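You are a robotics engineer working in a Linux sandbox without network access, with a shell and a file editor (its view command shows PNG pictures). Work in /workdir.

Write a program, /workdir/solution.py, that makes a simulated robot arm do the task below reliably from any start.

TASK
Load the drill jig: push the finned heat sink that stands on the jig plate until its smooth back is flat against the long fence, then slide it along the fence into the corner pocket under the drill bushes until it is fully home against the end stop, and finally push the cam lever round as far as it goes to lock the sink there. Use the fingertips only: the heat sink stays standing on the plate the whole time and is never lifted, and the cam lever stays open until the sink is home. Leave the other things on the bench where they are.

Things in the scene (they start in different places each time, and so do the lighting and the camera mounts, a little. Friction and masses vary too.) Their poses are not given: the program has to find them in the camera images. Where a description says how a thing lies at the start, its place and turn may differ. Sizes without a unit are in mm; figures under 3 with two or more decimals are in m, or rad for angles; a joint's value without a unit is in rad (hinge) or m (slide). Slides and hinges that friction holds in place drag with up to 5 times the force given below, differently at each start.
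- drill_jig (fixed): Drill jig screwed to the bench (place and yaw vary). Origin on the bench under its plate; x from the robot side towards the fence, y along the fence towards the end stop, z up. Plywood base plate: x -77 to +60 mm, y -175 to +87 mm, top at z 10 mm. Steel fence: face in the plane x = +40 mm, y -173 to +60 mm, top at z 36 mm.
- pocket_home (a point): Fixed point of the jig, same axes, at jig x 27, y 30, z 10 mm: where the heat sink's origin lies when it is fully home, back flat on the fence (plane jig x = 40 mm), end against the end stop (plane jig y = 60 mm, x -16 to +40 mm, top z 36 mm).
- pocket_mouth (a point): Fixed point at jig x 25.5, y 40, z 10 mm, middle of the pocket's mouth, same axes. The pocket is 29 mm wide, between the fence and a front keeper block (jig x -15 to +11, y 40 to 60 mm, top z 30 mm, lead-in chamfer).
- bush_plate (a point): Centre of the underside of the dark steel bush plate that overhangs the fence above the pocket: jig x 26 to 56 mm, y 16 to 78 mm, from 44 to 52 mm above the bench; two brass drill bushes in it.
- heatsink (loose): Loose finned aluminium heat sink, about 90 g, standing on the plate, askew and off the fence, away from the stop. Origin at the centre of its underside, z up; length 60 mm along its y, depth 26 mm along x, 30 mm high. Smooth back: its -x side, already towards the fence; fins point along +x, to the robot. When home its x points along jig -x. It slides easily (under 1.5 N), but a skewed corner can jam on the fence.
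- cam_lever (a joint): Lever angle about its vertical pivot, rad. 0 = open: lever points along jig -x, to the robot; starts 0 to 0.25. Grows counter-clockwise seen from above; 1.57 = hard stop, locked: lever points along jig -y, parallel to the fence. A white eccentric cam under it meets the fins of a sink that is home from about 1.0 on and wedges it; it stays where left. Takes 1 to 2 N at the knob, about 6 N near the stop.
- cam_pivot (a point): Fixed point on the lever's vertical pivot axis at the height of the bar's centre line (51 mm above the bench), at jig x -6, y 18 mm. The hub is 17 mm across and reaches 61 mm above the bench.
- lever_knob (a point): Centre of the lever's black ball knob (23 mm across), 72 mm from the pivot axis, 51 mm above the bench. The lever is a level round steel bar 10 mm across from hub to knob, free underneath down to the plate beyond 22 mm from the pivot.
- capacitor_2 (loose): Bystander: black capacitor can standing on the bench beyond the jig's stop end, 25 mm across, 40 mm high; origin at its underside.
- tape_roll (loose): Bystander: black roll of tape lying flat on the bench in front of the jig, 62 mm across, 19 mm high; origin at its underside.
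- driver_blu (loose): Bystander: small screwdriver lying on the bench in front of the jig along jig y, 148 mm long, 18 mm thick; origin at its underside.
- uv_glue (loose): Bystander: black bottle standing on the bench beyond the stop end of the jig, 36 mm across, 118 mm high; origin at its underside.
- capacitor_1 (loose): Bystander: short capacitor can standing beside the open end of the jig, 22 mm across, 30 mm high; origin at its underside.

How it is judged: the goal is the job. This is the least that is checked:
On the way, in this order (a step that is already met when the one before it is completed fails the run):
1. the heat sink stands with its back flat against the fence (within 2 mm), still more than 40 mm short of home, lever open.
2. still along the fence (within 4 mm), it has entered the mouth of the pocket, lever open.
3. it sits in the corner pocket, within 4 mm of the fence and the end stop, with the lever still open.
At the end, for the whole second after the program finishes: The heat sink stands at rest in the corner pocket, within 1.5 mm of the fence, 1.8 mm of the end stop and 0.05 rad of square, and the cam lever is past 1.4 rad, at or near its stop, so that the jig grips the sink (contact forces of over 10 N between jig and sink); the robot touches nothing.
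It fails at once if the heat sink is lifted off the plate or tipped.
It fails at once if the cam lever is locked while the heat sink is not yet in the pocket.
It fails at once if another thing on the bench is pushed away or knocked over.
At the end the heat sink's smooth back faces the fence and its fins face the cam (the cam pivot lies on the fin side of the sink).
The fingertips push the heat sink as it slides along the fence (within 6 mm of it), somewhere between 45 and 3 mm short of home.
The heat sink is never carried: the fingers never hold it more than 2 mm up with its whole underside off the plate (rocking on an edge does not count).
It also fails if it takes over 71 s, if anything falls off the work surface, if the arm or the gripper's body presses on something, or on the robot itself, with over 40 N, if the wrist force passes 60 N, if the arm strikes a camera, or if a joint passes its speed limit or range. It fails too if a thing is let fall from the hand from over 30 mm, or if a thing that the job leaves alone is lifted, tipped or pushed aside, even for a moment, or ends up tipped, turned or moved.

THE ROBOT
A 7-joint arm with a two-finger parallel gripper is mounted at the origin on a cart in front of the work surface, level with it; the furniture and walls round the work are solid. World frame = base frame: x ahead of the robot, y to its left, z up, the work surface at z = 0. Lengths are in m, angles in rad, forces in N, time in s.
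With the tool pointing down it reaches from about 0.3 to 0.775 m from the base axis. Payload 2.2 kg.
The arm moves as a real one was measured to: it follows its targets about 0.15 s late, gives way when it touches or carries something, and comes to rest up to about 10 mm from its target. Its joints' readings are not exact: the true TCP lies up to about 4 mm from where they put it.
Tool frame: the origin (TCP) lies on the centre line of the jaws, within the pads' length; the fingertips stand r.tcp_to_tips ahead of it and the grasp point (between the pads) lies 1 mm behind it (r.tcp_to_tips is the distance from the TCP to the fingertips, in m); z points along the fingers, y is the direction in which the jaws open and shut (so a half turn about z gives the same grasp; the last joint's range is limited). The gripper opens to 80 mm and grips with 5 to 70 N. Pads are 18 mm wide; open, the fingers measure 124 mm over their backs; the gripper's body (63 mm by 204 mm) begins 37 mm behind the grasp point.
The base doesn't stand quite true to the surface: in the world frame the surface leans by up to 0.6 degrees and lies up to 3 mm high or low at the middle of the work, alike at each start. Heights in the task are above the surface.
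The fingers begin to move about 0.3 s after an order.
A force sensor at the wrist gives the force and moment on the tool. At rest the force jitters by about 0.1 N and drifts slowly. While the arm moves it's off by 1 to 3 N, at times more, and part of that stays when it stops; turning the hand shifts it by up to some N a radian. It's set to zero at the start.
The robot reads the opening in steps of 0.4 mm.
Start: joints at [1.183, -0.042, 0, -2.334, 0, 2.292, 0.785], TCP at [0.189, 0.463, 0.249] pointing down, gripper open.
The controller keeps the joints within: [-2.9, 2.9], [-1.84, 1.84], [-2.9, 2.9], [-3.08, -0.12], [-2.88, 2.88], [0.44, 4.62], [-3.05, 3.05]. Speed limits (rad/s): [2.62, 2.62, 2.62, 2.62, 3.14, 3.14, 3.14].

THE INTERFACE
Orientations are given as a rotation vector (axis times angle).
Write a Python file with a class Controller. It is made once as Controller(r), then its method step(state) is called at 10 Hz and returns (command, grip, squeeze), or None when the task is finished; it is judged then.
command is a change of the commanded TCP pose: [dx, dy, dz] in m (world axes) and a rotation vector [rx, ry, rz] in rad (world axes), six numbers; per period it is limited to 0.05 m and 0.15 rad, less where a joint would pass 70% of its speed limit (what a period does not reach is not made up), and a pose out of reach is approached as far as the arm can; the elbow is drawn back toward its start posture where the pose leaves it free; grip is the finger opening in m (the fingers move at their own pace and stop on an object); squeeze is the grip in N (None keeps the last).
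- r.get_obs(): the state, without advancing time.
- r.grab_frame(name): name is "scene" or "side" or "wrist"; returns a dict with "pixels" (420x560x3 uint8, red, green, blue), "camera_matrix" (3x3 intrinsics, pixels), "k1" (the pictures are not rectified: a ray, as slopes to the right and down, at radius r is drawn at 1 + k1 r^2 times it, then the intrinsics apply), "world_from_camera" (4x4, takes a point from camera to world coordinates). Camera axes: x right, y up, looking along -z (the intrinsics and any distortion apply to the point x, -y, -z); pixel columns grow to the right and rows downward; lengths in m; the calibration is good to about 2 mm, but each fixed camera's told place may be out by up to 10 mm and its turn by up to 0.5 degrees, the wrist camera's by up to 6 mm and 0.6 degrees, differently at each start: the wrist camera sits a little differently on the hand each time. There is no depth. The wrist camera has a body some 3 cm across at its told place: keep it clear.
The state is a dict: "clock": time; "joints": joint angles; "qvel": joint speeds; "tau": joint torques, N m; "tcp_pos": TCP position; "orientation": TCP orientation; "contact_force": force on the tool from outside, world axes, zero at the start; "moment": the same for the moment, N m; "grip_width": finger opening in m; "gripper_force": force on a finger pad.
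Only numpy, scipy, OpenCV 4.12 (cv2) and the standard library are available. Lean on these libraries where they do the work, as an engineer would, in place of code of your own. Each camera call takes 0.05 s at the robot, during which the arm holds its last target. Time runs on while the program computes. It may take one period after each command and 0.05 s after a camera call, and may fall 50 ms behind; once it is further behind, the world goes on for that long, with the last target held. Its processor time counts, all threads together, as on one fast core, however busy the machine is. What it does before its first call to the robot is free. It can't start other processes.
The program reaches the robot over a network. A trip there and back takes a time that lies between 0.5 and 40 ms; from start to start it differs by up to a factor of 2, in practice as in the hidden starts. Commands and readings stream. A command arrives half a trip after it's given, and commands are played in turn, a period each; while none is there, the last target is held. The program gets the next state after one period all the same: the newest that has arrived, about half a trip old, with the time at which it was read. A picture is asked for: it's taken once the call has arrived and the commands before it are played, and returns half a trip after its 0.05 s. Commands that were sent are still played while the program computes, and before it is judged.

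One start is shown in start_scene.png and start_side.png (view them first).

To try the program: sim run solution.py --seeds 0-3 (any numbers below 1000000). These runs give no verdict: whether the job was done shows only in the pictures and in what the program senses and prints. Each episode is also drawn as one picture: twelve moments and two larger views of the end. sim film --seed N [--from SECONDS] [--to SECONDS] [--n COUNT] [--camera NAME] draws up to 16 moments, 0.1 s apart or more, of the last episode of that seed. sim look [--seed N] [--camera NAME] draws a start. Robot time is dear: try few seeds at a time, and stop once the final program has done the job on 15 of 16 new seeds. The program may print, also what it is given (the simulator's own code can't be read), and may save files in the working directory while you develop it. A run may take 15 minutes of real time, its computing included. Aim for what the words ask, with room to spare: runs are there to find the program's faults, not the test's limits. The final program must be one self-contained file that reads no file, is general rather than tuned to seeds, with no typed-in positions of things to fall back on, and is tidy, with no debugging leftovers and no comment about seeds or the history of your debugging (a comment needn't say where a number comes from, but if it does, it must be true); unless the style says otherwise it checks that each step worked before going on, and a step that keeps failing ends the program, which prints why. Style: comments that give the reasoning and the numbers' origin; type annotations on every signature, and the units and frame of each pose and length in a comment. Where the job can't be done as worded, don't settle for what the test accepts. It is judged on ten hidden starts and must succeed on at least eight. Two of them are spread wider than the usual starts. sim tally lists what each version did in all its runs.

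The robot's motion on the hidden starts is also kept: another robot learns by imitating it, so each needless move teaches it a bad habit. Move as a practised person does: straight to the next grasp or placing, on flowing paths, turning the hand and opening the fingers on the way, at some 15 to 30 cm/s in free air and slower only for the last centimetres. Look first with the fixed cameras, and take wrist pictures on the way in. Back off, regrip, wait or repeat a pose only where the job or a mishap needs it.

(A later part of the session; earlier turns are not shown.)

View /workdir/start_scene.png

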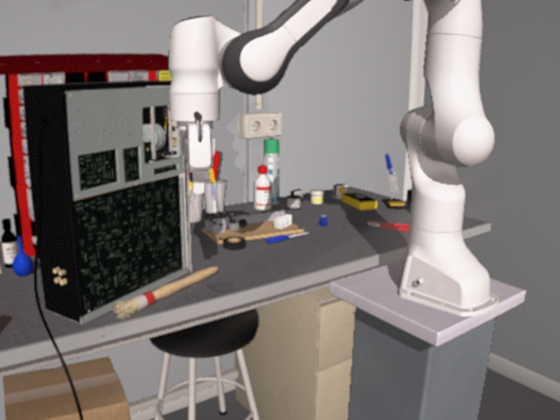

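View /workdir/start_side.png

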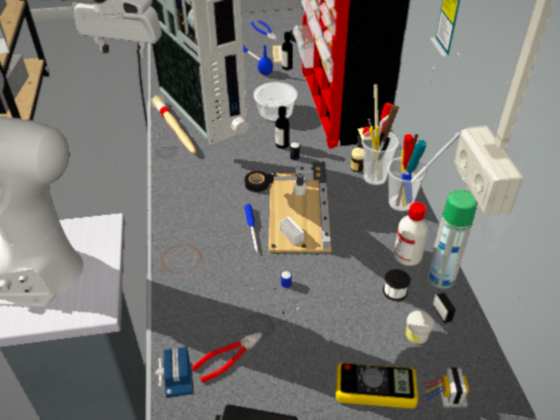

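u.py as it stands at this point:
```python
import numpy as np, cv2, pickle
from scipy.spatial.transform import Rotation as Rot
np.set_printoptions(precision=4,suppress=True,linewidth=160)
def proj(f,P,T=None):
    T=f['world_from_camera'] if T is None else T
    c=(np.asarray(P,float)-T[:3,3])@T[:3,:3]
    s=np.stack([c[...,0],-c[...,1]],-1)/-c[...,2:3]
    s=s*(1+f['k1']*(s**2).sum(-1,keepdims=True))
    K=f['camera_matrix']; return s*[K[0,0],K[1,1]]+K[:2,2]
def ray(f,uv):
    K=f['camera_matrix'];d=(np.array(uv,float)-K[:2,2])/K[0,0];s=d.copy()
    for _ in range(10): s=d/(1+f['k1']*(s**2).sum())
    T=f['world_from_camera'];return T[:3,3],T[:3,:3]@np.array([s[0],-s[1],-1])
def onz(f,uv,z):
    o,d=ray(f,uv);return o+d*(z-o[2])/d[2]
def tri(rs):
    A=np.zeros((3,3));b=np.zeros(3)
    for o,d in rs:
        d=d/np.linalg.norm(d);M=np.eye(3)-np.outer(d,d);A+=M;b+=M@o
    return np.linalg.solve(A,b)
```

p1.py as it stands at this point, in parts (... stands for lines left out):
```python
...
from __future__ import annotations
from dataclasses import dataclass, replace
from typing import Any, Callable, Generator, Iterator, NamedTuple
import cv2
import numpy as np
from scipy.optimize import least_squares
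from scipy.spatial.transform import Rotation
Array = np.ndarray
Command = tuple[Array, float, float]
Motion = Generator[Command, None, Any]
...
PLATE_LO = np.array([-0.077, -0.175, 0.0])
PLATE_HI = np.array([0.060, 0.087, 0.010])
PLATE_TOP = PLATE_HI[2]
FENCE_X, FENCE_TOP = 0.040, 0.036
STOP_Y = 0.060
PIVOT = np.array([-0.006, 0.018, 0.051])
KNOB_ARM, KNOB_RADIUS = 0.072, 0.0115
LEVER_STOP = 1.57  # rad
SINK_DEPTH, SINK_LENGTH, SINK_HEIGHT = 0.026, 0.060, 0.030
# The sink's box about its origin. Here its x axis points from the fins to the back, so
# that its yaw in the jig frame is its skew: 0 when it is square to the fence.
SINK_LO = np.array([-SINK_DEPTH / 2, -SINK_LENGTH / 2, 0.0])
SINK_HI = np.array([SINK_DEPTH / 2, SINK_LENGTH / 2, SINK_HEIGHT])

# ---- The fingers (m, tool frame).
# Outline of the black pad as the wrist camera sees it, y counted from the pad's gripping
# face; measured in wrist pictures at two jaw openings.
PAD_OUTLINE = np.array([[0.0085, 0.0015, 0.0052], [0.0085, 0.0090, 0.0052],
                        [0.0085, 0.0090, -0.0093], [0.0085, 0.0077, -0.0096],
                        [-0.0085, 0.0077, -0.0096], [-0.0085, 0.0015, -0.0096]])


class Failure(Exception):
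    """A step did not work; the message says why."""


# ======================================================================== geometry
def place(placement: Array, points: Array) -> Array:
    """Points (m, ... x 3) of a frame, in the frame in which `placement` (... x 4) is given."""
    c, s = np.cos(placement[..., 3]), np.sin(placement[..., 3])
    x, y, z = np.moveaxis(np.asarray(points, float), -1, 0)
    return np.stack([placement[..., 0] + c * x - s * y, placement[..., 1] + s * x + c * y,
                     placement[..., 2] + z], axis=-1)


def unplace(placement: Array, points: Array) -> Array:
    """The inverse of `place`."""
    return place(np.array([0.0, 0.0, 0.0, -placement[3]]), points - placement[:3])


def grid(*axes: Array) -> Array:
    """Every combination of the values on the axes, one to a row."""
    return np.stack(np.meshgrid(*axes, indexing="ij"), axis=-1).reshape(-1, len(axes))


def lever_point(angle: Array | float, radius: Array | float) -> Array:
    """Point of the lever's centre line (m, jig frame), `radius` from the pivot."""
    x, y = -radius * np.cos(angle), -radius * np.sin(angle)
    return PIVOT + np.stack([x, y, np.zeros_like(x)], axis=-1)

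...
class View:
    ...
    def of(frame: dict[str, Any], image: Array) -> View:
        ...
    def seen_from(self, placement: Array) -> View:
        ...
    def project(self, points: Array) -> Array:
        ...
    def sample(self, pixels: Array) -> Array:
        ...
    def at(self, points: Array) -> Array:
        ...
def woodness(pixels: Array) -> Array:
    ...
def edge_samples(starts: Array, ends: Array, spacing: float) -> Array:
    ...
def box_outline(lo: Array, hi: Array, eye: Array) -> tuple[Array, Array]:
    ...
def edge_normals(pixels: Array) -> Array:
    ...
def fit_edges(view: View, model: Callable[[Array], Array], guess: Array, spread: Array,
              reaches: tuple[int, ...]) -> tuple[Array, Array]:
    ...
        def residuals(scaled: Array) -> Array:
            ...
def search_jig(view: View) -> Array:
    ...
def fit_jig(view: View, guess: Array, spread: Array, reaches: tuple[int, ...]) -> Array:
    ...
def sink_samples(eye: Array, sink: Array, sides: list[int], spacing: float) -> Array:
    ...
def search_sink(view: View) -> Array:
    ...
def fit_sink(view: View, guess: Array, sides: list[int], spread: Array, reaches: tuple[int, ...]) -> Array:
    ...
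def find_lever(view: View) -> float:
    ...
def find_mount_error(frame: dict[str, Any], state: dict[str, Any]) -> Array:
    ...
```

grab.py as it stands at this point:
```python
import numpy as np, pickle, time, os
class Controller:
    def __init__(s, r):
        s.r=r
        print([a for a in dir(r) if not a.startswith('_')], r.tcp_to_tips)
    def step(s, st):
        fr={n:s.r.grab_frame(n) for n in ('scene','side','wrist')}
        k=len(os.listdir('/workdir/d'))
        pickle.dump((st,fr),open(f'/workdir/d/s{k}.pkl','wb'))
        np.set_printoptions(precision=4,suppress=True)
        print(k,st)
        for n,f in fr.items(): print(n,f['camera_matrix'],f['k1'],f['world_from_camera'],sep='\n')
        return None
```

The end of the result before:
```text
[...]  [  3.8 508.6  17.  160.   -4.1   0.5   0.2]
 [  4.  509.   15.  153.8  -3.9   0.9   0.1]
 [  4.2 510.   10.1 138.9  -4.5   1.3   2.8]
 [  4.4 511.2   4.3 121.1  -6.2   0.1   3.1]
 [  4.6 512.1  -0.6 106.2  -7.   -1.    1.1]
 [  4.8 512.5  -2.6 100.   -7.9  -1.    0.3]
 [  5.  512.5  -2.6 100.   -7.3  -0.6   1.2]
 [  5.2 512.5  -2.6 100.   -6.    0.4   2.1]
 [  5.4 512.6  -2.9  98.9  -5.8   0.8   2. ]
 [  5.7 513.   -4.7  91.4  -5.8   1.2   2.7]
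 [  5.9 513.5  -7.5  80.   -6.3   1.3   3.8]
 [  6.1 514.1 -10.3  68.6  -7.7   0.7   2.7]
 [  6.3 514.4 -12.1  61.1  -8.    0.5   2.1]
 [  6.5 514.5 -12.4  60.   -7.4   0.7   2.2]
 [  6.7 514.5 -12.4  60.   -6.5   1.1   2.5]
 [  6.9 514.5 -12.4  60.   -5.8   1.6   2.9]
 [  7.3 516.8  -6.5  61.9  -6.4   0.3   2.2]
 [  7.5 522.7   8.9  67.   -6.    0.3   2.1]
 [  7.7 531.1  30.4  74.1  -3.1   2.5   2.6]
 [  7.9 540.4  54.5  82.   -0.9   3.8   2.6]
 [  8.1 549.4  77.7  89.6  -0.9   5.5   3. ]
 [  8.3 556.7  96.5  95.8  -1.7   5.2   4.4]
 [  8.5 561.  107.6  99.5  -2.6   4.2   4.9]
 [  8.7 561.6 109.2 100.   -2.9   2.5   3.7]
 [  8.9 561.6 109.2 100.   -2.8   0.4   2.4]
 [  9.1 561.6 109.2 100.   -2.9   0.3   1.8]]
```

```bash
cd /workdir; python3 - <<'E'
s=open('p1.py').read()
s=s.replace('''# The sink's box about its origin. Here its x axis points from the fins to the back, so
# that its yaw in the jig frame is its skew: 0 when it is square to the fence.
SINK_LO = np.array([-SINK_DEPTH / 2, -SINK_LENGTH / 2, 0.0])
SINK_HI = np.array([SINK_DEPTH / 2, SINK_LENGTH / 2, SINK_HEIGHT])
''','''FIN_END = 0.028  # from the sink's middle to its outermost fins, measured in wrist pictures
# The box of the fins about the sink's origin. Here its x axis points from the fins to the
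# back, so that its yaw in the jig frame is its skew: 0 when it is square to the fence.
SINK_LO = np.array([-SINK_DEPTH / 2, -FIN_END, 0.0])
SINK_HI = np.array([SINK_DEPTH / 2, FIN_END, SINK_HEIGHT])
''')
s=s.replace('''[-0.0085, 0.0015, -0.0096]])
''','''[-0.0085, 0.0015, -0.0096]])
FINGER_SIDE = 0.009  # half the pads' 18 mm width
FINGER_BACK = 0.014  # thickness of a finger at its tip, measured in wrist pictures

# ---- How the hand is held and moved.
# The gripper's body is only 46 mm above the fingertips and overhangs the 62 mm high lever.
# Tips 23 mm above the bench clear it by 6 mm, and the lean lifts that end by another 10.
# They still meet the sink below its half height, so it does not tip.
PUSH_Z = 0.023
LEAN = 0.12  # rad about the hand's x axis, fingertips towards the end stop
FORK = 0.022  # jaw opening that puts a finger on each half of the fins, to steer the sink
SLIDE_X = 0.022  # jig x of the fingers behind the sink: 9 mm clear of the fence
LEVER_Z = 0.042  # fingertips 9 mm below the knob's centre
OVER_Z = 0.075  # fingertips clear of everything on the jig
LOOK_Z = 0.170  # fingertip height from which the wrist camera sees the whole plate
GAP = 0.008  # left between finger and part when moving up to it
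SQUEEZE = 30.0  # N; holds the shut fingers together
FAST, NEAR, PUSH, TOUCH = 0.28, 0.16, 0.08, 0.025  # m/s
ACCELERATION = 0.6  # m/s^2
TURN_RADIUS = 0.12  # m of path that one rad of turning counts for
PERIOD = 0.1
LAGS = np.array([0.2, 0.275, 0.35])  # the reading is the mean of the commands this long ago (fitted)
FIRM = 6.0  # N: above the sink's 1.5 N of drag plus the sensor's 3 N of error
ATTEMPTS = 3
''')
s+='''

# ========================================================================== motion
class Waypoint(NamedTuple):
    """A corner of a path."""
    pose: Array  # [x, y, z, yaw] of the fingertips' midpoint; world frame, m and rad
    speed: float  # m/s, on the way to it
    blend: float = 0.0  # m before and after it over which the corner is rounded


def plan(start: Array, speed: float, waypoints: list[Waypoint]) -> Array:
    """Poses, one per period, from `start` at `speed` through rounded corners to rest."""
    metric = np.array([1.0, 1.0, 1.0, TURN_RADIUS])
    corners = [start] + [w.pose for w in waypoints]
    u = np.linspace(0.0, 1.0, 21)[1:, None]
    poses, limits = [start[None]], [np.array([max(speed, 1e-3)])]
    for i, waypoint in enumerate(waypoints):
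        corner, last = waypoint.pose, poses[-1][-1]
        before, after = last - corner, corners[min(i + 2, len(waypoints))] - corner
        lengths = np.linalg.norm([before * metric, after * metric], axis=1) + 1e-9
        blend = min(waypoint.blend, 0.9 * lengths[0], 0.5 * lengths[1])
        entry, leave = corner + before * blend / lengths[0], corner + after * blend / lengths[1]
        poses.append(last + u * (entry - last))
        limits.append(np.full(len(u), waypoint.speed))
        if blend > 1e-6:
            bend = np.linalg.norm((entry + leave - 2 * corner) * metric) / blend + 1e-6
            poses.append((1 - u) ** 2 * entry + 2 * u * (1 - u) * corner + u ** 2 * leave)
            through = np.linspace(waypoint.speed, waypoints[i + 1].speed, len(u))
            limits.append(np.minimum(through, np.sqrt(2 * ACCELERATION * blend / bend)))
    path, speeds = np.concatenate(poses), np.concatenate(limits)
    steps = np.linalg.norm(np.diff(path, axis=0) * metric, axis=1)
    speeds[-1] = 0.0
    for i, step in enumerate(steps):
        speeds[i + 1] = min(speeds[i + 1], np.sqrt(speeds[i] ** 2 + 2 * ACCELERATION * step))
    for i, step in reversed(list(enumerate(steps))):
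        speeds[i] = min(speeds[i], np.sqrt(speeds[i + 1] ** 2 + 2 * ACCELERATION * step))
    times = np.r_[0.0, np.cumsum(2 * steps / (speeds[:-1] + speeds[1:] + 1e-9))]
    ticks = np.arange(1, np.ceil(times[-1] / PERIOD) + 1) * PERIOD
    return np.stack([np.interp(ticks, times, column) for column in path.T], axis=1)


class Arm:
    """Leads the fingertips along paths, making up for the arm's sticky offset."""

    def __init__(self, state: dict[str, Any], tcp_to_tips: float) -> None:
        self.state = state
        self.tips_in_tool = np.array([0.0, 0.0, tcp_to_tips])
        self.sent_position = state["tcp_pos"].copy()  # commanded TCP, world
        self.sent_rotation = Rotation.from_rotvec(state["orientation"])
        x_axis = self.sent_rotation.apply([1.0, 0.0, 0.0])
        self.goal = np.r_[self.tips, np.arctan2(x_axis[1], x_axis[0])]  # as in Waypoint.pose
        self.speed = 0.0  # m/s, of the goal
        self.lean = 0.0
        self.grip = 0.08
        self.offset = np.zeros(3)  # m, world: where the arm is less where it was sent
        self.sent_times, self.sent_tips = [state["clock"] - 1.0], [self.tips]

    @property
    def tips(self) -> Array:
        """Measured midpoint of the fingertips (m, world)."""
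        return self.state["tcp_pos"] + Rotation.from_rotvec(self.state["orientation"]).apply(self.tips_in_tool)

    @property
    def force(self) -> Array:
        """Force on the hand (N, world)."""
        return self.state["contact_force"]

    def command(self, goal: Array) -> Command:
        """One period's command towards a pose as in Waypoint.pose."""
        now = self.state["clock"]
        expected = [np.interp(now - LAGS, self.sent_times, axis).mean() for axis in np.transpose(self.sent_tips)]
        change = self.tips - expected - self.offset
        load = np.linalg.norm(self.force)
        if load > 3.0:  # giving way to a force is no offset; making up for it would press ever harder
            change -= self.force * (change @ self.force) / load ** 2
        self.offset = np.clip(self.offset + 0.4 * change, -0.015, 0.015)
        self.speed = float(np.linalg.norm(goal[:3] - self.goal[:3])) / PERIOD
        self.goal = goal
        self.lean = min(self.lean + 0.008, LEAN)
        rotation = Rotation.from_euler("xz", [np.pi + self.lean, goal[3]])
        tips = goal[:3] - self.offset
        position = tips - rotation.apply(self.tips_in_tool)
        delta = np.r_[position - self.sent_position, (rotation * self.sent_rotation.inv()).as_rotvec()]
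        self.sent_position, self.sent_rotation = position, rotation
        self.sent_times, self.sent_tips = self.sent_times[-9:] + [now], self.sent_tips[-9:] + [tips]
        return delta, self.grip, SQUEEZE

    def follow(self, waypoints: list[Waypoint], until: Callable[[], bool] = lambda: False) -> Motion:
        """Follow a path, carrying on at the present speed. Returns whether `until` ended it."""
        for goal in plan(self.goal, self.speed, waypoints):
            if until():
                return True
            yield self.command(goal)
        return False

    def settle(self, periods: int = 3) -> Motion:
        """Let the arm catch up with its goal."""
        for _ in range(periods):
            yield self.command(self.goal)

    def ease_off(self) -> None:
        """Let the next path start from where the fingertips stand, so that pressing ends."""
        self.goal, self.speed = np.r_[self.tips, self.goal[3]], 0.0


# ========================================================================= the job
class Controller:
    """Runs the job as a generator that yields one command per period."""

    def __init__(self, r: Any) -> None:
        self.robot = r
        self.arm: Arm | None = None
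        self.job: Iterator[Command] = self.run()
        self.mount_error = np.zeros(3)  # m, tool frame
        self.jig = np.zeros(4)  # placement in the world
        self.sink = np.zeros(4)  # placement in the jig frame
        self.lever = 0.0  # rad

    def step(self, state: dict[str, Any]) -> Command | None:
        """The next command, or None when the job is over."""
        if self.arm is None:
            self.arm = Arm(state, self.robot.tcp_to_tips)
        self.arm.state = state
        return next(self.job, None)

    def run(self) -> Motion:
        """The whole job."""
        try:
            yield from self.approach()
            yield from self.push_to_fence()
            yield from self.slide_home()
            yield from self.lock_lever()
            print("Done: the heat sink is home and the cam lever is locked.")
        except Failure as failure:
            print(f"Stopped: {failure}.")
        yield from self.arm.settle()

    # ---- helpers in the jig frame
    def at(self, point: Array | tuple[float, ...], yaw: float, speed: float, blend: float = 0.0) -> Waypoint:
        """A waypoint from a fingertip position (m) and a hand yaw (rad) in the jig frame."""
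        return Waypoint(np.r_[place(self.jig, point), self.jig[3] + yaw], speed, blend)

    def tips(self) -> Array:
        """Measured midpoint of the fingertips (m, jig frame)."""
        return unplace(self.jig, self.arm.tips)

    def resistance(self, heading: float) -> float:
        """Force (N) against a push in the direction `heading` (rad from jig x)."""
        angle = self.jig[3] + heading
        return float(-self.arm.force @ [np.cos(angle), np.sin(angle), 0.0])

    def wrist_view(self) -> View:
        """Take a wrist picture; its plywood, from the camera's true place, in the world."""
        frame = self.robot.grab_frame("wrist")
        view = View.of(frame, woodness(frame["pixels"]))
        shift = Rotation.from_rotvec(self.arm.state["orientation"]).apply(self.mount_error)
        return replace(view, eye=view.eye + shift)

    def behind_fins(self, gap: float, height: float) -> Array:
        """Fingertip position (m, jig frame) `gap` from the fins, `height` above the bench."""
        return place(self.sink, [-SINK_DEPTH / 2 - FINGER_SIDE - gap, 0.0, height - PLATE_TOP])

    # ---- steps
    def approach(self) -> Motion:
        """Find the jig and the sink, and swing over to above the fins."""
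        arm = self.arm
        side = self.robot.grab_frame("side")
        view = View.of(side, woodness(side["pixels"]))
        self.jig = fit_jig(view, search_jig(view), np.array([0.01, 0.01, 1e-4, 0.05]), (5, 2))
        self.sink = search_sink(view.seen_from(self.jig))
        self.mount_error = find_mount_error(self.robot.grab_frame("wrist"), arm.state)
        arm.grip = FORK
        look = self.behind_fins(GAP, LOOK_Z)
        look[0] = max(look[0], -0.060)
        look[1] = (look[1] - 0.040) / 2
        above = self.at(look, self.sink[3], FAST, 0.06)
        inside = (arm.goal + above.pose) / 2
        inside[:2] *= 0.36 / np.linalg.norm(inside[:2])
        inside[2] = arm.goal[2]
        down = self.at(self.behind_fins(GAP, OVER_Z), self.sink[3], NEAR)
        yield from arm.follow([Waypoint(inside, FAST, 0.2), above, down],
                              until=lambda: arm.goal[2] < above.pose[2] - 0.025)
        view = self.wrist_view()
        self.jig = fit_jig(view, self.jig, np.array([0.015, 0.015, 0.005, 0.03]), (30, 10, 3))
        view = view.seen_from(self.jig)
        self.sink = fit_sink(view, search_sink(view), [0, 1, 2], np.array([0.005, 0.005, 1e-5, 0.1]), (6, 2))
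        self.lever = find_lever(view)

    def push_to_fence(self) -> Motion:
        """Push on the fins with both fingers, steering the sink square on the way."""
        arm, skew = self.arm, self.sink[3]
        path = [self.at(self.behind_fins(GAP, 0.060), skew, NEAR, 0.02),
                self.at(self.behind_fins(GAP, PUSH_Z), skew, 0.10, 0.006),
                self.at(self.behind_fins(0.0, PUSH_Z), skew, 0.05)]
        square_x = FENCE_X - SINK_DEPTH / 2 - 0.006
        run = max(square_x - self.sink[0], 0.005)
        sink = self.sink.copy()
        for share in np.arange(1, 7) / 6:
            heading = skew * (1 - share + 1 / 12)
            sink = np.r_[sink[:2] + run / 6 * np.array([1.0, np.tan(heading)]), sink[2], skew * (1 - share)]
            self.sink = sink
            path.append(self.at(self.behind_fins(0.0, PUSH_Z), sink[3], PUSH, 0.004))
        self.sink[0] = FENCE_X - SINK_DEPTH / 2
        path.append(self.at(self.behind_fins(-0.025, PUSH_Z), 0.0, TOUCH))
        yield from arm.follow(path, until=lambda: self.resistance(0.0) > FIRM)
        print("fence", (self.tips() - self.behind_fins(0.0, PUSH_Z)) * 1e3)
        arm.ease_off()

    def slide_home(self) -> Motion:
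        """Go round the sink's near end and push it along the fence to the end stop."""
        arm = self.arm
        clear_x = self.tips()[0] - GAP
        rear_y = self.sink[1] - SINK_LENGTH / 2 - FINGER_BACK
        home_y = STOP_Y - SINK_LENGTH / 2 - FIN_END - FINGER_BACK
        arm.grip = 0.0
        path = [self.at((clear_x, self.tips()[1], PUSH_Z), 0.0, PUSH, 0.006),
                self.at((clear_x, rear_y - GAP, PUSH_Z), 0.0, NEAR, 0.010),
                self.at((SLIDE_X - 0.002, rear_y - GAP, PUSH_Z), 0.0, PUSH, 0.006),
                self.at((SLIDE_X - 0.002, rear_y + 0.005, PUSH_Z), 0.0, 0.05),
                self.at((SLIDE_X, home_y - 0.030, PUSH_Z), 0.0, 0.10),
                self.at((SLIDE_X, home_y - 0.006, PUSH_Z), 0.0, 0.05),
                self.at((SLIDE_X, home_y + 0.025, PUSH_Z), 0.0, TOUCH)]
        yield from arm.follow(path, until=lambda: self.resistance(np.pi / 2) > FIRM)
        print("home", (self.tips() - (SLIDE_X, home_y, PUSH_Z)) * 1e3)
        arm.ease_off()

    def behind_knob(self, angle: float, gap: float, height: float = LEVER_Z) -> Array:
        """Fingertip position (m, jig frame) `gap` behind the knob of a lever at `angle`."""
        knob = np.r_[lever_point(angle, KNOB_ARM)[:2], 0.0, angle]
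        return place(knob, [0.0, KNOB_RADIUS + FINGER_BACK + gap, height])

    def lever_at_tips(self) -> float:
        """Angle (rad) of a lever whose knob touches the fingers."""
        x, y, _ = PIVOT - self.tips()
        return float(np.arctan2(y, x) + np.arcsin((KNOB_RADIUS + FINGER_BACK) / np.hypot(x, y)))

    def lock_lever(self) -> Motion:
        """Hop over the lever and sweep its knob round, the finger's back square to it."""
        arm, start = self.arm, self.lever
        x, y, _ = self.tips()
        path = [self.at((x, y - GAP, PUSH_Z), 0.0, PUSH, 0.005),
                self.at((x - 0.004, y - GAP, OVER_Z + 0.005), 0.0, NEAR, 0.025),
                self.at(self.behind_knob(start, GAP, OVER_Z + 0.005), start, FAST, 0.020),
                self.at(self.behind_knob(start, GAP), start, NEAR, 0.006),
                self.at(self.behind_knob(start, 0.0), start, 0.05)]
        path += [self.at(self.behind_knob(angle, 0.0), angle, 0.16 if angle < 1.3 else 0.08, 0.005)
                 for angle in np.linspace(start, LEVER_STOP - 0.1, 12)[1:]]
        path.append(self.at(self.behind_knob(LEVER_STOP, 0.0), LEVER_STOP, 0.06))
        path.append(self.at(self.behind_knob(LEVER_STOP, -0.03), LEVER_STOP, TOUCH))
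        yield from arm.follow(path, until=lambda: self.resistance(0.0) > 22)
        print("lever", self.lever_at_tips())
        arm.ease_off()
        yield from arm.follow([self.at(self.behind_knob(LEVER_STOP, 0.012), LEVER_STOP, PUSH, 0.008),
                               self.at(self.behind_knob(LEVER_STOP, 0.012, OVER_Z + 0.01), LEVER_STOP, NEAR)])
'''
open('solution.py','w').write(s)
E
cat > mk.sh <<'E'
cat solution.py - > dev.py <<'X'

import pickle, time, os
_C=Controller
class _R:
    def __init__(s,r,c): s.r=r;s.c=c;s.tcp_to_tips=r.tcp_to_tips
    def grab_frame(s,n):
        f=s.r.grab_frame(n); s.c.fr.append((n,f,s.c.arm.state)); return f
    def get_obs(s): return s.r.get_obs()
class Controller(_C):
    def __init__(s,r):
        s.fr=[];s.log=[];s.raw=r;_C.__init__(s,_R(r,s))
    def step(s,st):
        t=time.process_time();c=_C.step(s,st);a=s.arm
        s.log.append(dict(st=st,goal=a.goal.copy(),tips=a.tips,off=a.offset.copy(),jig=s.jig.copy(),sink=s.sink.copy(),lever=s.lever,cpu=time.process_time()-t))
        if c is None:
            k=len(os.listdir('/workdir/d'));s.robot.grab_frame('wrist')
            pickle.dump((s.log,s.fr,s.mount_error),open(f'/workdir/d/r{k}.pkl','wb'));print('log',k,'jig',s.jig.round(3),'maxcpu',max(l['cpu'] for l in s.log))
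        return c
X
E
cat > show.py <<'E'
from u import *; import solution as S, sys
log,fr,e=pickle.load(open(f'd/r{sys.argv[1]}.pkl','rb'));j=log[-1]['jig'];t0=float(sys.argv[2]) if len(sys.argv)>2 else 0
j0=np.r_[0,0,0,j[3]];f=lambda v,p=1:' '.join(f'{x:6.{p}f}' for x in v)
for l in log:
  st=l['st']
  if st['clock']<t0: continue
  R=Rot.from_rotvec(st['orientation']).apply([1,0,0])
  print('%5.2f'%st['clock'],'G',f(S.unplace(j,l['goal'][:3])*1e3),'%5.2f'%(l['goal'][3]-j[3]),'| M',f(S.unplace(j,l['tips'])*1e3),'%5.2f'%(np.arctan2(R[1],R[0])-j[3]),'| o',f(S.unplace(j0,l['off'])*1e3),'| F',f(S.unplace(j0,st['contact_force'])),'w%4.1f'%(st['grip_width']*1e3),'%.3f'%l['cpu'])
E
sh mk.sh; sim run dev.py --seeds 0; python3 show.py 5
```

```text
seed 0: ran (13.92 s)
  peaks (forces smoothed over 0.04 s; joint_speed as a share of its limit): {'wrist_N': 23.04, 'joint_speed': 0.34}
  printed:
    fence [ 1.02846908 -0.08538865 -1.31117982]
    home [-15.64074314 -19.9775444    1.94451024]
    lever 1.5595078393754336
    Done: the heat sink is home and the cam lever is locked.
    log 5 jig [ 0.549  0.001 -0.001 -0.381] maxcpu 0.19332738100000002
seed 0 drawn, picture: /workdir/pics/film_6_0.png
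1 run
 0.00 G -502.5  290.5  241.6  1.55 | M -505.8  293.7  241.6  1.56 | o    0.0    0.0    0.0 | F    0.0    0.0    0.0 w80.5 0.193
 0.21 G -497.3  285.2  241.6  1.54 | M -505.8  293.7  241.6  1.56 | o   -1.2    1.2   -0.0 | F   -0.1    0.0    0.1 w80.5 0.000
 0.31 G -487.1  275.1  241.6  1.50 | M -504.7  293.2  241.1  1.56 | o   -2.2    2.4   -0.2 | F   -0.9    0.3    0.6 w80.5 0.000
 0.41 G -472.7  260.8  241.6  1.46 | M -499.7  290.8  238.9  1.55 | o   -1.8    3.2   -1.2 | F   -1.7    0.0    0.5 w80.5 0.001
 0.51 G -454.6  242.7  241.6  1.40 | M -489.5  284.7  236.4  1.53 | o   -0.1    3.9   -2.9 | F   -1.5    1.2   -0.5 w75.2 0.000
 0.61 G -435.5  223.6  241.6  1.33 | M -475.0  273.9  235.5  1.49 | o    2.3    4.5   -4.4 | F   -1.8    0.8   -0.3 w65.8 0.000
 0.71 G -416.3  204.6  241.6  1.27 | M -457.8  258.5  236.7  1.45 | o    4.8    5.2   -5.3 | F   -1.5   -0.6    0.4 w55.6 0.000
 0.81 G -397.2  185.6  241.6  1.21 | M -439.5  239.7  239.0  1.40 | o    7.2    5.5   -5.5 | F   -1.1   -0.6   -0.5 w45.7 0.000
 0.91 G -377.8  166.9  241.1  1.15 | M -422.1  219.0  241.3  1.34 | o    9.0    5.2   -5.3 | F    0.8   -0.7   -1.4 w35.5 0.000
 1.01 G -358.0  148.6  240.1  1.08 | M -406.0  198.1  242.6  1.28 | o    9.8    4.5   -4.9 | F    1.3    1.0   -0.6 w25.7 0.000
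 1.11 G -337.8  130.8  238.5  1.02 | M -390.0  177.9  242.7  1.21 | o    9.8    3.7   -4.6 | F    0.6    0.7    0.0 w22.3 0.000
 1.21 G -317.2  113.5  236.2  0.96 | M -373.1  158.8  241.9  1.15 | o    9.4    2.7   -4.3 | F    1.3    2.0   -0.6 w21.9 0.000
 1.31 G -296.4   96.6  233.4  0.89 | M -354.8  140.5  240.5  1.08 | o    8.7    1.9   -4.1 | F   -1.6   -0.3   -0.8 w21.9 0.001
 1.41 G -275.2   80.3  230.0  0.83 | M -335.4  122.9  238.8  1.02 | o    7.9    1.0   -3.9 | F    0.2    1.2   -1.0 w21.9 0.000
 1.51 G -253.7   64.5  226.1  0.77 | M -315.2  105.5  236.8  0.95 | o    7.1    0.1   -3.5 | F    2.2    1.0   -0.8 w21.9 0.000
 1.61 G -231.9   49.2  221.6  0.71 | M -294.5   88.6  234.3  0.88 | o    6.3   -0.9   -3.0 | F    0.8    2.0    1.2 w21.9 0.000
 1.71 G -209.9   34.5  216.5  0.65 | M -274.0   72.6  232.2  0.81 | o    5.1   -1.8   -2.0 | F    2.4    0.7   -0.4 w21.9 0.000
 1.81 G -187.6   20.3  210.8  0.58 | M -253.7   56.8  230.3  0.74 | o    3.6   -2.7   -0.4 | F    1.0    0.3   -0.7 w21.9 0.000
 1.91 G -165.1    6.7  204.7  0.52 | M -233.7   41.5  226.1  0.68 | o    1.6   -3.7    1.0 | F    2.7   -1.0    0.6 w21.9 0.001
 2.01 G -142.6   -6.8  198.3  0.46 | M -212.6   26.8  220.2  0.62 | o    0.9   -5.3    2.2 | F    3.0   -1.1    0.2 w21.9 0.000
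 2.11 G -120.0  -20.3  192.0  0.40 | M -189.4   12.7  213.8  0.56 | o   -1.2   -6.1    3.1 | F    1.7   -0.6    0.8 w21.9 0.000
 2.21 G  -97.6  -33.8  185.7  0.34 | M -165.9   -0.1  206.9  0.50 | o   -2.6   -6.7    3.9 | F    0.2   -2.1    0.4 w21.9 0.000
 2.31 G  -78.1  -45.5  179.8  0.29 | M -142.4  -11.9  199.7  0.44 | o   -3.7   -6.8    4.5 | F    1.2    0.5    1.8 w21.9 0.000
 2.41 G  -62.2  -56.3  169.7  0.24 | M -118.5  -24.0  192.5  0.38 | o   -3.7   -6.8    4.8 | F    3.7   -0.4   -0.4 w21.9 0.001
 2.51 G  -51.4  -65.7  153.7  0.21 | M  -95.8  -36.3  185.3  0.32 | o   -4.1   -7.1    4.7 | F    2.0   -2.8   -1.1 w21.9 0.000
 2.61 G  -46.9  -71.9  136.3  0.20 | M  -76.9  -47.3  176.9  0.27 | o   -4.1   -7.1    4.8 | F    3.1   -1.8   -0.0 w21.9 0.000
 2.71 G  -46.0  -74.0  120.4  0.19 | M  -63.2  -57.2  164.6  0.23 | o   -5.1   -6.5    4.7 | F    2.6   -0.6   -0.4 w21.9 0.077
 2.87 G  -45.0  -76.0  104.6  0.18 | M  -52.8  -68.6  138.3  0.20 | o   -5.6   -6.9    4.1 | F    3.2   -2.9   -0.5 w21.9 0.000
 2.97 G  -44.1  -78.1   88.8  0.17 | M  -50.5  -69.3  125.1  0.19 | o   -5.6   -5.6    5.1 | F    3.0   -0.8    0.9 w21.9 0.000
 3.07 G  -43.2  -80.1   73.0  0.16 | M  -49.6  -69.1  112.4  0.18 | o   -7.1   -3.6    5.0 | F    2.2   -0.4    0.6 w21.9 0.000
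 3.17 G  -42.6  -81.3   59.0  0.16 | M  -49.1  -71.1   98.0  0.18 | o   -8.3   -2.5    4.2 | F    1.7   -1.4   -0.7 w21.9 0.000
 3.27 G  -42.4  -81.8   47.0  0.16 | M  -48.1  -75.4   82.2  0.17 | o   -8.2   -2.6    3.6 | F    2.9   -1.3    0.7 w21.9 0.000
 3.37 G  -42.4  -81.9   36.8  0.16 | M  -46.0  -79.7   67.0  0.16 | o   -8.7   -3.1    2.9 | F    2.8   -2.9   -0.3 w21.9 0.000
 3.47 G  -42.4  -81.9   27.6  0.16 | M  -44.1  -81.7   53.5  0.15 | o   -8.9   -3.2    2.2 | F    2.5   -1.8   -0.5 w21.9 0.002
 3.57 G  -39.6  -81.4   23.1  0.16 | M  -43.1  -81.1   42.3  0.15 | o   -8.8   -2.9    1.7 | F    3.2   -2.6   -0.5 w21.9 0.000
 3.67 G  -34.6  -80.6   23.0  0.16 | M  -42.4  -79.9   33.3  0.15 | o   -8.8   -2.2    1.5 | F    2.3   -1.5   -0.7 w21.9 0.000
 3.77 G  -28.5  -79.1   23.0  0.13 | M  -40.9  -79.3   26.7  0.15 | o   -8.6   -1.6    1.5 | F    2.4   -1.5   -0.4 w21.9 0.001
 3.87 G  -21.6  -77.7   23.0  0.10 | M  -36.7  -78.9   24.1  0.15 | o   -8.2   -1.1    1.7 | F    2.5   -1.0   -0.9 w21.9 0.000
 3.97 G  -14.8  -76.4   23.0  0.06 | M  -30.1  -78.6   24.8  0.15 | o   -7.3   -0.8    2.4 | F    2.0   -1.5   -0.6 w21.9 0.001
 4.07 G   -7.8  -75.4   23.0  0.03 | M  -23.2  -78.2   26.3  0.13 | o   -7.2   -0.3    3.0 | F    2.6   -1.9    1.2 w21.9 0.000
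 4.17 G   -1.2  -74.6   23.0  0.00 | M  -17.0  -77.0   26.7  0.10 | o   -6.8    0.1    4.0 | F    2.6   -2.8    0.1 w21.9 0.000
 4.27 G    2.4  -74.5   23.0  0.00 | M  -11.1  -75.5   26.1  0.07 | o   -6.7    0.4    4.6 | F    2.8   -2.1    0.3 w21.9 0.001
 4.37 G    4.9  -74.5   23.0  0.00 | M   -4.7  -74.8   25.0  0.04 | o   -6.2    0.3    4.9 | F    1.6   -1.5   -0.5 w21.9 0.000
 4.47 G    7.4  -74.5   23.0  0.00 | M    0.9  -74.7   23.5  0.02 | o   -5.8    0.3    4.8 | F    2.1   -1.0   -0.4 w21.9 0.000
 4.57 G    9.9  -74.5   23.0  0.00 | M    4.5  -74.9   22.3  0.01 | o   -5.7    0.3    4.4 | F    2.7   -1.4    0.1 w21.9 0.001
 4.67 G   12.4  -74.5   23.0  0.00 | M    5.8  -74.7   21.7  0.01 | o   -5.9    0.1    4.3 | F   -2.2   -2.6    4.9 w21.9 0.000
 4.77 G    3.0  -74.7   22.2 -0.00 | M    6.0  -74.6   21.7  0.00 | o   -6.5    0.2    3.8 | F   -6.2   -2.6    7.8 w21.9 0.000
 4.87 G   -1.8  -78.9   23.0  0.00 | M    6.1  -74.6   21.6  0.00 | o   -7.6    0.3    3.0 | F   -8.5   -2.8   11.2 w21.9 0.000
 4.97 G   -2.0  -87.8   23.0  0.00 | M    5.8  -74.5   21.3 -0.00 | o   -7.9    0.3    2.9 | F   -0.6   -1.9    4.3 w21.9 0.000
 5.07 G   -2.0 -102.2   23.0  0.00 | M    5.1  -75.4   20.7  0.00 | o   -7.6    1.2    2.6 | F    2.9   -1.3   -0.7 w21.9 0.000
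 5.17 G   -2.0 -115.6   23.0  0.00 | M    4.8  -81.1   19.6 -0.00 | o   -6.5    2.5    2.1 | F    2.5   -2.5   -1.2 w16.6 0.000
 5.27 G    0.7 -124.2   23.0  0.00 | M    5.2  -93.4   18.3 -0.01 | o   -6.4    2.3    0.2 | F    3.7   -1.5    0.4 w 7.2 0.000
 5.37 G    9.1 -126.5   23.0  0.00 | M    4.7 -108.8   16.6 -0.02 | o   -4.1    0.6   -1.4 | F    1.4   -1.3    0.5 w 1.1 0.000
 5.47 G   16.7 -126.1   23.0  0.00 | M    4.9 -122.1   16.4 -0.02 | o   -2.8   -0.8   -2.9 | F   -2.3   -1.9    0.4 w 0.4 0.001
 5.57 G   20.0 -121.4   23.0  0.00 | M    5.3 -127.5   17.1 -0.02 | o   -2.8   -1.3   -4.2 | F   -6.4   -1.5    0.4 w 0.4 0.001
 5.67 G   20.0 -116.3   23.0  0.00 | M    5.5 -127.3   17.5 -0.01 | o   -3.3   -0.1   -5.4 | F   -7.7   -4.0   -0.0 w 0.4 0.000
 5.77 G   20.1 -110.6   23.0  0.00 | M    5.7 -125.4   17.8  0.00 | o   -3.9    1.1   -6.2 | F   -8.8   -4.6   -1.0 w 0.4 0.000
 5.87 G   20.3 -101.3   23.0  0.00 | M    5.7 -120.8   18.3  0.01 | o   -4.4    2.3   -7.1 | F   -9.7   -4.7   -0.7 w 0.4 0.000
 5.97 G   20.6  -91.3   23.0  0.00 | M    5.7 -116.0   18.8  0.01 | o   -4.8    3.1   -8.2 | F   -9.8   -4.2    0.2 w 0.4 0.000
 6.07 G   20.9  -81.3   23.0  0.00 | M    5.8 -110.3   19.4  0.01 | o   -4.9    3.4   -8.8 | F  -11.5   -4.2   -0.3 w 0.4 0.000
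 6.17 G   21.2  -71.3   23.0  0.00 | M    5.8 -102.5   20.4  0.01 | o   -5.1    3.9   -9.3 | F  -12.2   -5.3   -0.0 w 0.4 0.000
 6.27 G   21.5  -61.3   23.0  0.00 | M    5.9  -93.1   21.6  0.01 | o   -5.4    4.4   -9.2 | F  -12.4   -5.8   -0.6 w 0.4 0.000
 6.37 G   21.7  -51.3   23.0  0.00 | M    6.0  -83.0   22.9  0.01 | o   -5.6    4.9   -8.7 | F  -11.7   -5.2   -0.8 w 0.4 0.000
 6.47 G   22.0  -42.5   23.0  0.00 | M    6.2  -73.0   24.4  0.01 | o   -5.8    5.3   -8.1 | F  -11.7   -5.1   -0.5 w 0.4 0.000
 6.57 G   22.0  -37.2   23.0  0.00 | M    6.3  -63.5   26.0  0.01 | o   -6.3    6.0   -6.8 | F  -11.2   -5.7   -0.9 w 0.4 0.001
 6.67 G   22.0  -32.2   23.0  0.00 | M    6.5  -54.6   27.5  0.01 | o   -6.4    5.9   -5.2 | F   -9.0   -3.9   -0.7 w 0.4 0.002
 6.77 G   22.0  -27.2   23.0  0.00 | M    6.6  -47.8   28.7  0.01 | o   -6.4    5.8   -3.5 | F   -9.7   -4.1   -0.6 w 0.4 0.000
 6.87 G   22.0  -22.2   23.0  0.00 | M    6.6  -43.5   28.8  0.01 | o   -6.2    5.5   -2.8 | F   -9.8   -4.1    0.8 w 0.4 0.000
 6.97 G   22.0  -17.4   23.0  0.00 | M    6.6  -39.6   27.7  0.01 | o   -6.0    5.1   -2.0 | F  -10.0   -4.6    0.5 w 0.4 0.000
 7.07 G   22.0  -14.6   23.0  0.00 | M    6.5  -34.8   26.4  0.01 | o   -5.9    4.8   -1.6 | F   -9.8   -4.5    0.6 w 0.4 0.000
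 7.17 G    6.4  -35.0   24.2  0.00 | M    6.4  -32.0   24.9  0.01 | o   -6.6    5.2   -3.0 | F  -11.8   -9.6    3.7 w 0.4 0.004
 7.27 G    6.1  -39.8   26.5  0.00 | M    6.3  -32.0   24.7  0.01 | o   -6.3    4.6   -3.6 | F  -12.0  -10.4    3.1 w 0.4 0.000
 7.37 G    5.6  -40.0   34.3  0.00 | M    5.9  -33.5   24.1  0.00 | o  -10.1    0.8   -2.8 | F   -1.0   -0.1   -0.6 w 0.4 0.000
 7.47 G    4.6  -40.0   47.9  0.00 | M    5.8  -37.9   23.4 -0.00 | o   -9.9    0.7   -3.5 | F   -3.5   -0.7   -0.9 w 0.4 0.000
 7.57 G    3.0  -39.4   63.2  0.00 | M    6.1  -40.2   24.3 -0.01 | o   -9.1    1.2   -5.5 | F   -5.8   -1.9   -2.8 w 0.4 0.000
 7.67 G   -3.1  -34.5   75.3  0.01 | M    6.7  -39.0   29.9 -0.00 | o   -8.1    1.8   -7.8 | F   -8.1   -2.3   -4.0 w 0.4 0.000
 7.77 G  -13.1  -25.2   79.9  0.03 | M    8.2  -37.5   43.4  0.00 | o   -7.7    1.9  -10.0 | F   -3.5   -2.4   -0.8 w 0.4 0.000
 7.87 G  -25.0  -14.0   80.0  0.05 | M   14.8  -34.4   66.0  0.01 | o   -6.6    4.5  -10.1 | F    4.5   -1.8    2.0 w 0.4 0.000
 7.97 G  -41.0    1.2   80.0  0.08 | M   11.1  -28.7   83.8  0.02 | o   -5.7    7.4   -9.0 | F    3.9   -2.1    2.2 w 0.4 0.000
 8.07 G  -57.0   16.5   80.0  0.11 | M   -3.1  -19.8   89.7  0.04 | o   -1.0    6.6   -5.1 | F    2.1   -1.0    1.4 w 0.4 0.000
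 8.17 G  -68.8   27.6   80.0  0.13 | M  -23.1   -8.7   86.8  0.06 | o   -0.8    6.9   -4.3 | F    1.3   -2.8    0.9 w 0.4 0.000
 8.27 G  -77.5   35.9   76.8  0.14 | M  -44.0    5.5   81.8  0.09 | o   -1.0    6.7   -5.0 | F    3.2   -1.4   -0.6 w 0.4 0.000
 8.37 G  -81.9   40.1   66.1  0.15 | M  -62.0   20.5   78.1  0.12 | o   -1.8    6.5   -6.2 | F    1.6   -2.7   -0.7 w 0.4 0.000
 8.47 G  -82.2   40.4   53.4  0.15 | M  -74.0   30.9   76.9  0.14 | o   -2.8    7.3   -6.3 | F    0.9   -1.2    0.2 w 0.4 0.000
 8.57 G  -82.2   40.3   45.1  0.15 | M  -80.8   35.3   74.7  0.15 | o   -2.7    6.5   -5.3 | F    2.9   -0.5   -0.6 w 0.4 0.000
 8.67 G  -81.6   36.2   42.0  0.15 | M  -84.4   34.0   70.1  0.15 | o   -4.2    4.9   -2.6 | F    2.8   -2.7   -0.1 w 0.4 0.000
 8.77 G  -81.1   31.7   42.0  0.16 | M  -85.8   32.5   61.9  0.15 | o   -4.7    2.5    0.0 | F    4.2   -0.8    0.0 w 0.4 0.000
 8.87 G  -81.8   26.7   42.0  0.23 | M  -86.6   31.2   52.4  0.14 | o   -6.0    0.9    1.1 | F    1.7   -1.6   -1.3 w 0.4 0.000
 8.97 G  -82.2   18.7   42.0  0.33 | M  -85.7   30.8   46.3  0.14 | o   -7.0    0.5    1.4 | F    1.2   -1.1    2.8 w 0.4 0.001
 9.07 G  -81.8   10.2   42.0  0.44 | M  -84.2   29.3   44.6  0.17 | o   -7.4    0.8    1.9 | F    0.2   -0.3    1.4 w 0.4 0.000
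 9.17 G  -80.5    1.7   42.0  0.56 | M  -82.0   24.6   44.0  0.23 | o   -7.0    1.1    2.4 | F    0.5    0.4    0.7 w 0.4 0.000
 9.27 G  -78.2   -6.6   42.0  0.67 | M  -78.7   16.8   43.3  0.32 | o   -5.6    1.1    2.5 | F    1.2    0.5    1.5 w 0.4 0.000
 9.37 G  -75.0  -14.5   42.0  0.78 | M  -76.2    6.9   42.4  0.42 | o   -4.1    0.5    2.5 | F   -0.1   -0.1    2.4 w 0.4 0.000
 9.47 G  -70.9  -22.1   42.0  0.89 | M  -73.9   -2.5   42.0  0.53 | o   -3.0   -0.1    1.8 | F    1.9   -0.3    3.7 w 0.4 0.000
 9.57 G  -66.0  -29.1   42.0  1.01 | M  -71.6  -10.1   42.1  0.64 | o   -2.7   -0.8    1.6 | F    3.5    1.2    1.7 w 0.4 0.000
 9.67 G  -60.4  -35.5   42.0  1.12 | M  -70.1  -16.6   42.2  0.76 | o   -1.7   -0.4    1.9 | F    2.3    1.0    1.2 w 0.4 0.000
 9.77 G  -54.6  -40.8   42.0  1.22 | M  -68.0  -23.2   42.8  0.87 | o   -1.6   -0.2    2.2 | F    0.3    2.0   -0.3 w 0.4 0.001
 9.87 G  -50.7  -43.8   42.0  1.29 | M  -64.5  -30.0   43.4  0.98 | o   -2.0   -0.0    2.6 | F   -0.0    1.0   -0.5 w 0.4 0.000
 9.97 G  -47.1  -46.3   42.0  1.34 | M  -59.7  -36.4   43.7  1.09 | o   -2.2   -0.1    3.0 | F   -2.0    1.4   -1.6 w 0.4 0.000
10.07 G  -43.4  -48.4   42.0  1.40 | M  -54.7  -41.2   43.6  1.18 | o   -2.4   -0.1    3.4 | F   -0.5    1.3    0.5 w 0.4 0.001
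10.17 G  -39.7  -50.5   42.0  1.45 | M  -50.7  -44.5   43.6  1.25 | o   -2.6   -0.1    3.8 | F   -2.0    0.5    1.5 w 0.4 0.000
10.27 G  -36.4  -52.0   42.0  1.50 | M  -47.7  -46.9   43.6  1.31 | o   -2.6    0.1    3.9 | F   -2.4   -1.7    1.7 w 0.4 0.000
10.37 G  -33.4  -53.2   42.0  1.54 | M  -44.6  -48.9   43.7  1.37 | o   -3.4    0.0    4.4 | F   -1.1   -2.2    1.0 w 0.4 0.000
10.47 G  -30.2  -54.0   42.0  1.57 | M  -41.3  -50.4   43.4  1.43 | o   -4.0    0.2    4.7 | F   -1.1   -0.5    1.7 w 0.4 0.000
10.57 G  -27.7  -54.0   42.0  1.57 | M  -37.7  -51.5   43.0  1.47 | o   -4.3    0.5    4.8 | F   -1.5   -2.0    2.0 w 0.4 0.000
10.67 G  -25.2  -54.0   42.0  1.57 | M  -33.9  -52.5   42.8  1.51 | o   -4.5    0.7    4.9 | F   -0.6   -1.7    3.0 w 0.4 0.000
10.77 G  -22.7  -54.0   42.0  1.57 | M  -32.9  -53.2   42.7  1.53 | o   -4.8    0.8    4.5 | F   -8.0   -0.5    6.2 w 0.4 0.000
10.87 G  -20.2  -54.0   42.0  1.57 | M  -33.0  -53.4   42.9  1.54 | o   -5.1    1.0    3.9 | F   -8.4   -0.2    4.8 w 0.4 0.000
10.97 G  -17.7  -54.0   42.0  1.57 | M  -32.9  -53.5   43.0  1.55 | o   -5.4    0.9    3.3 | F  -10.2    0.5    4.6 w 0.4 0.000
11.07 G  -15.2  -54.0   42.0  1.57 | M  -32.8  -53.7   43.1  1.55 | o   -5.7    0.8    2.7 | F  -12.3    0.8    4.9 w 0.4 0.000
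11.17 G  -12.7  -54.0   42.0  1.57 | M  -32.7  -53.8   43.3  1.56 | o   -5.9    0.8    2.0 | F  -14.9    0.6    5.0 w 0.4 0.000
11.27 G  -10.2  -54.0   42.0  1.57 | M  -32.6  -53.9   43.4  1.56 | o   -6.1    0.6    1.2 | F  -16.4    0.7    5.0 w 0.4 0.001
11.37 G   -7.7  -54.0   42.0  1.57 | M  -32.5  -54.0   43.5  1.56 | o   -6.3    0.4    0.5 | F  -18.5    0.7    5.0 w 0.4 0.000
11.47 G   -5.2  -54.0   42.0  1.57 | M  -32.4  -54.0   43.7  1.56 | o   -6.4    0.3    0.0 | F  -20.2    0.7    4.3 w 0.4 0.000
11.57 G  -35.4  -54.0   43.3  1.57 | M  -32.3  -54.0   43.8  1.56 | o   -6.6    0.0   -0.7 | F  -22.0    0.9    4.7 w 0.4 0.000
11.67 G  -42.4  -54.0   45.2  1.57 | M  -32.4  -54.0   43.9  1.56 | o   -6.9    0.2   -2.0 | F  -21.0   -0.1    5.4 w 0.4 0.000
11.77 G  -43.6  -54.0   53.3  1.57 | M  -33.9  -53.9   43.5  1.56 | o   -9.9    1.2   -4.4 | F   -4.8   -1.5    5.3 w 0.4 0.000
11.87 G  -43.6  -54.0   66.3  1.57 | M  -34.3  -53.7   43.7  1.56 | o   -9.0    0.9   -3.2 | F   -0.6   -0.5   -0.1 w 0.4 0.000
11.97 G  -43.6  -54.0   78.3  1.57 | M  -33.6  -53.4   46.1  1.56 | o   -5.5    1.0   -3.9 | F   -0.3   -0.0   -1.6 w 0.4 0.000
12.07 G  -43.6  -54.0   83.9  1.57 | M  -30.7  -52.9   54.4  1.56 | o   -1.8    1.4   -4.9 | F   -1.3   -0.2   -2.2 w 0.4 0.000
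12.17 G  -43.6  -54.0   85.0  1.57 | M  -29.2  -52.2   65.9  1.56 | o    1.6    1.9   -5.7 | F    0.5   -0.2   -1.2 w 0.4 0.000
12.27 G  -43.6  -54.0   85.0  1.57 | M  -30.9  -52.1   78.7  1.56 | o    4.2    2.4   -5.1 | F   -0.1    0.4    0.5 w 0.4 0.000
12.37 G  -43.6  -54.0   85.0  1.57 | M  -35.7  -52.6   86.7  1.56 | o    5.3    2.6   -3.8 | F   -0.0    0.7    0.2 w 0.4 0.001
12.47 G  -43.6  -54.0   85.0  1.57 | M  -41.4  -53.7   88.5  1.56 | o    4.8    2.5   -2.9 | F   -1.3    0.9    0.9 w 0.4 0.000
12.57 G  -43.6  -54.0   85.0  1.57 | M  -45.7  -54.9   86.8  1.56 | o    4.8    2.5   -2.9 | F   -0.7    1.3   -0.5 w 0.4 0.000
```

View /workdir/pics/film_6_0.png

```bash
cd /workdir; sim film --seed 0 --from 4.4 --to 7.4 --n 16 --camera wrist
```

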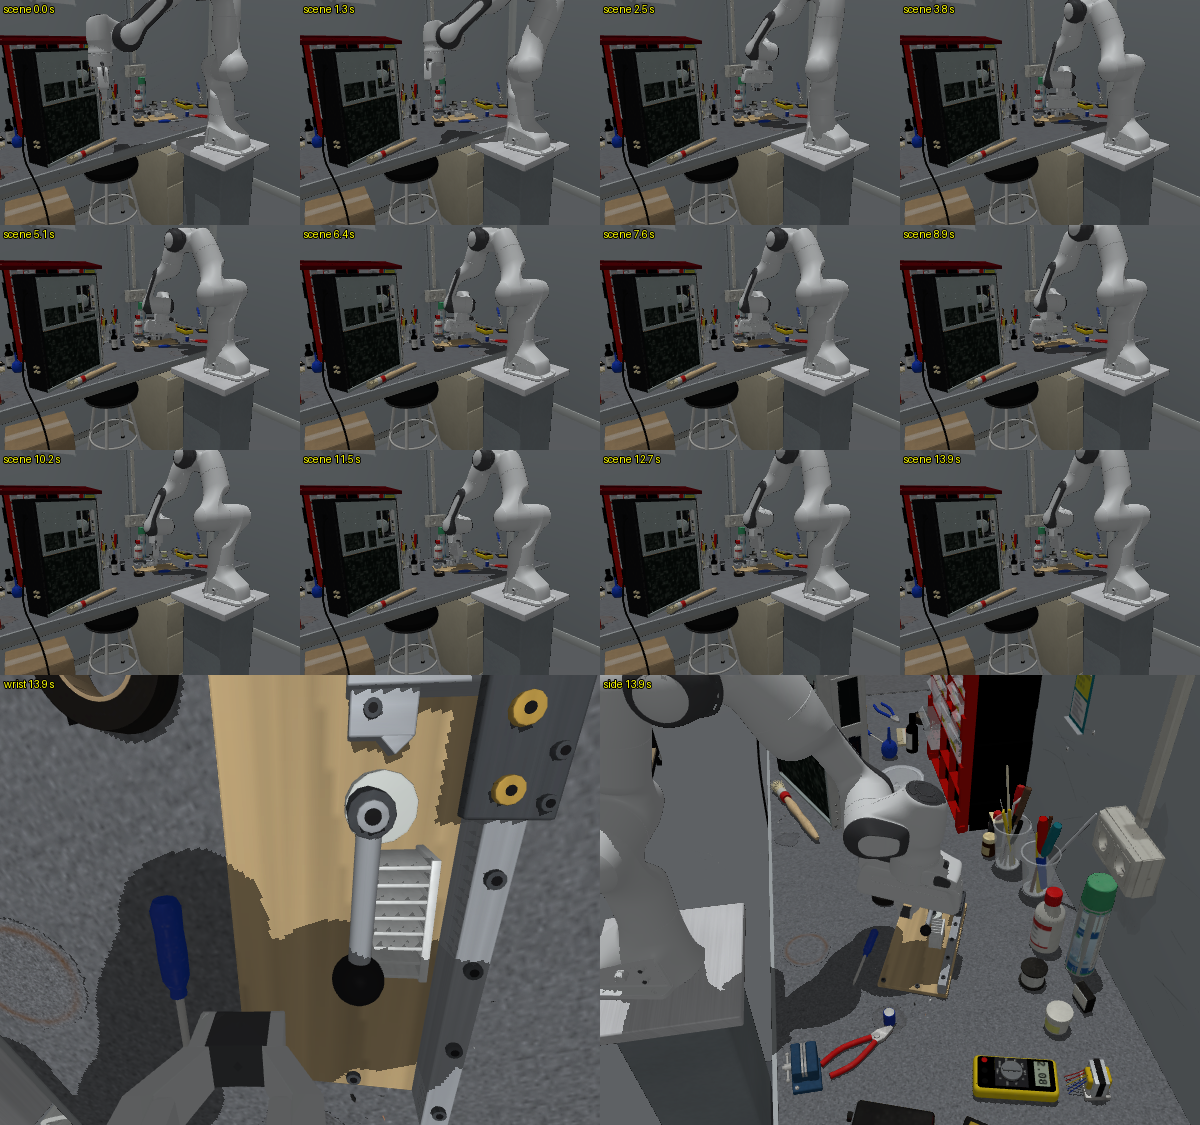

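```text
picture: /workdir/pics/part_0_0.png
```

View /workdir/pics/part_0_0.png

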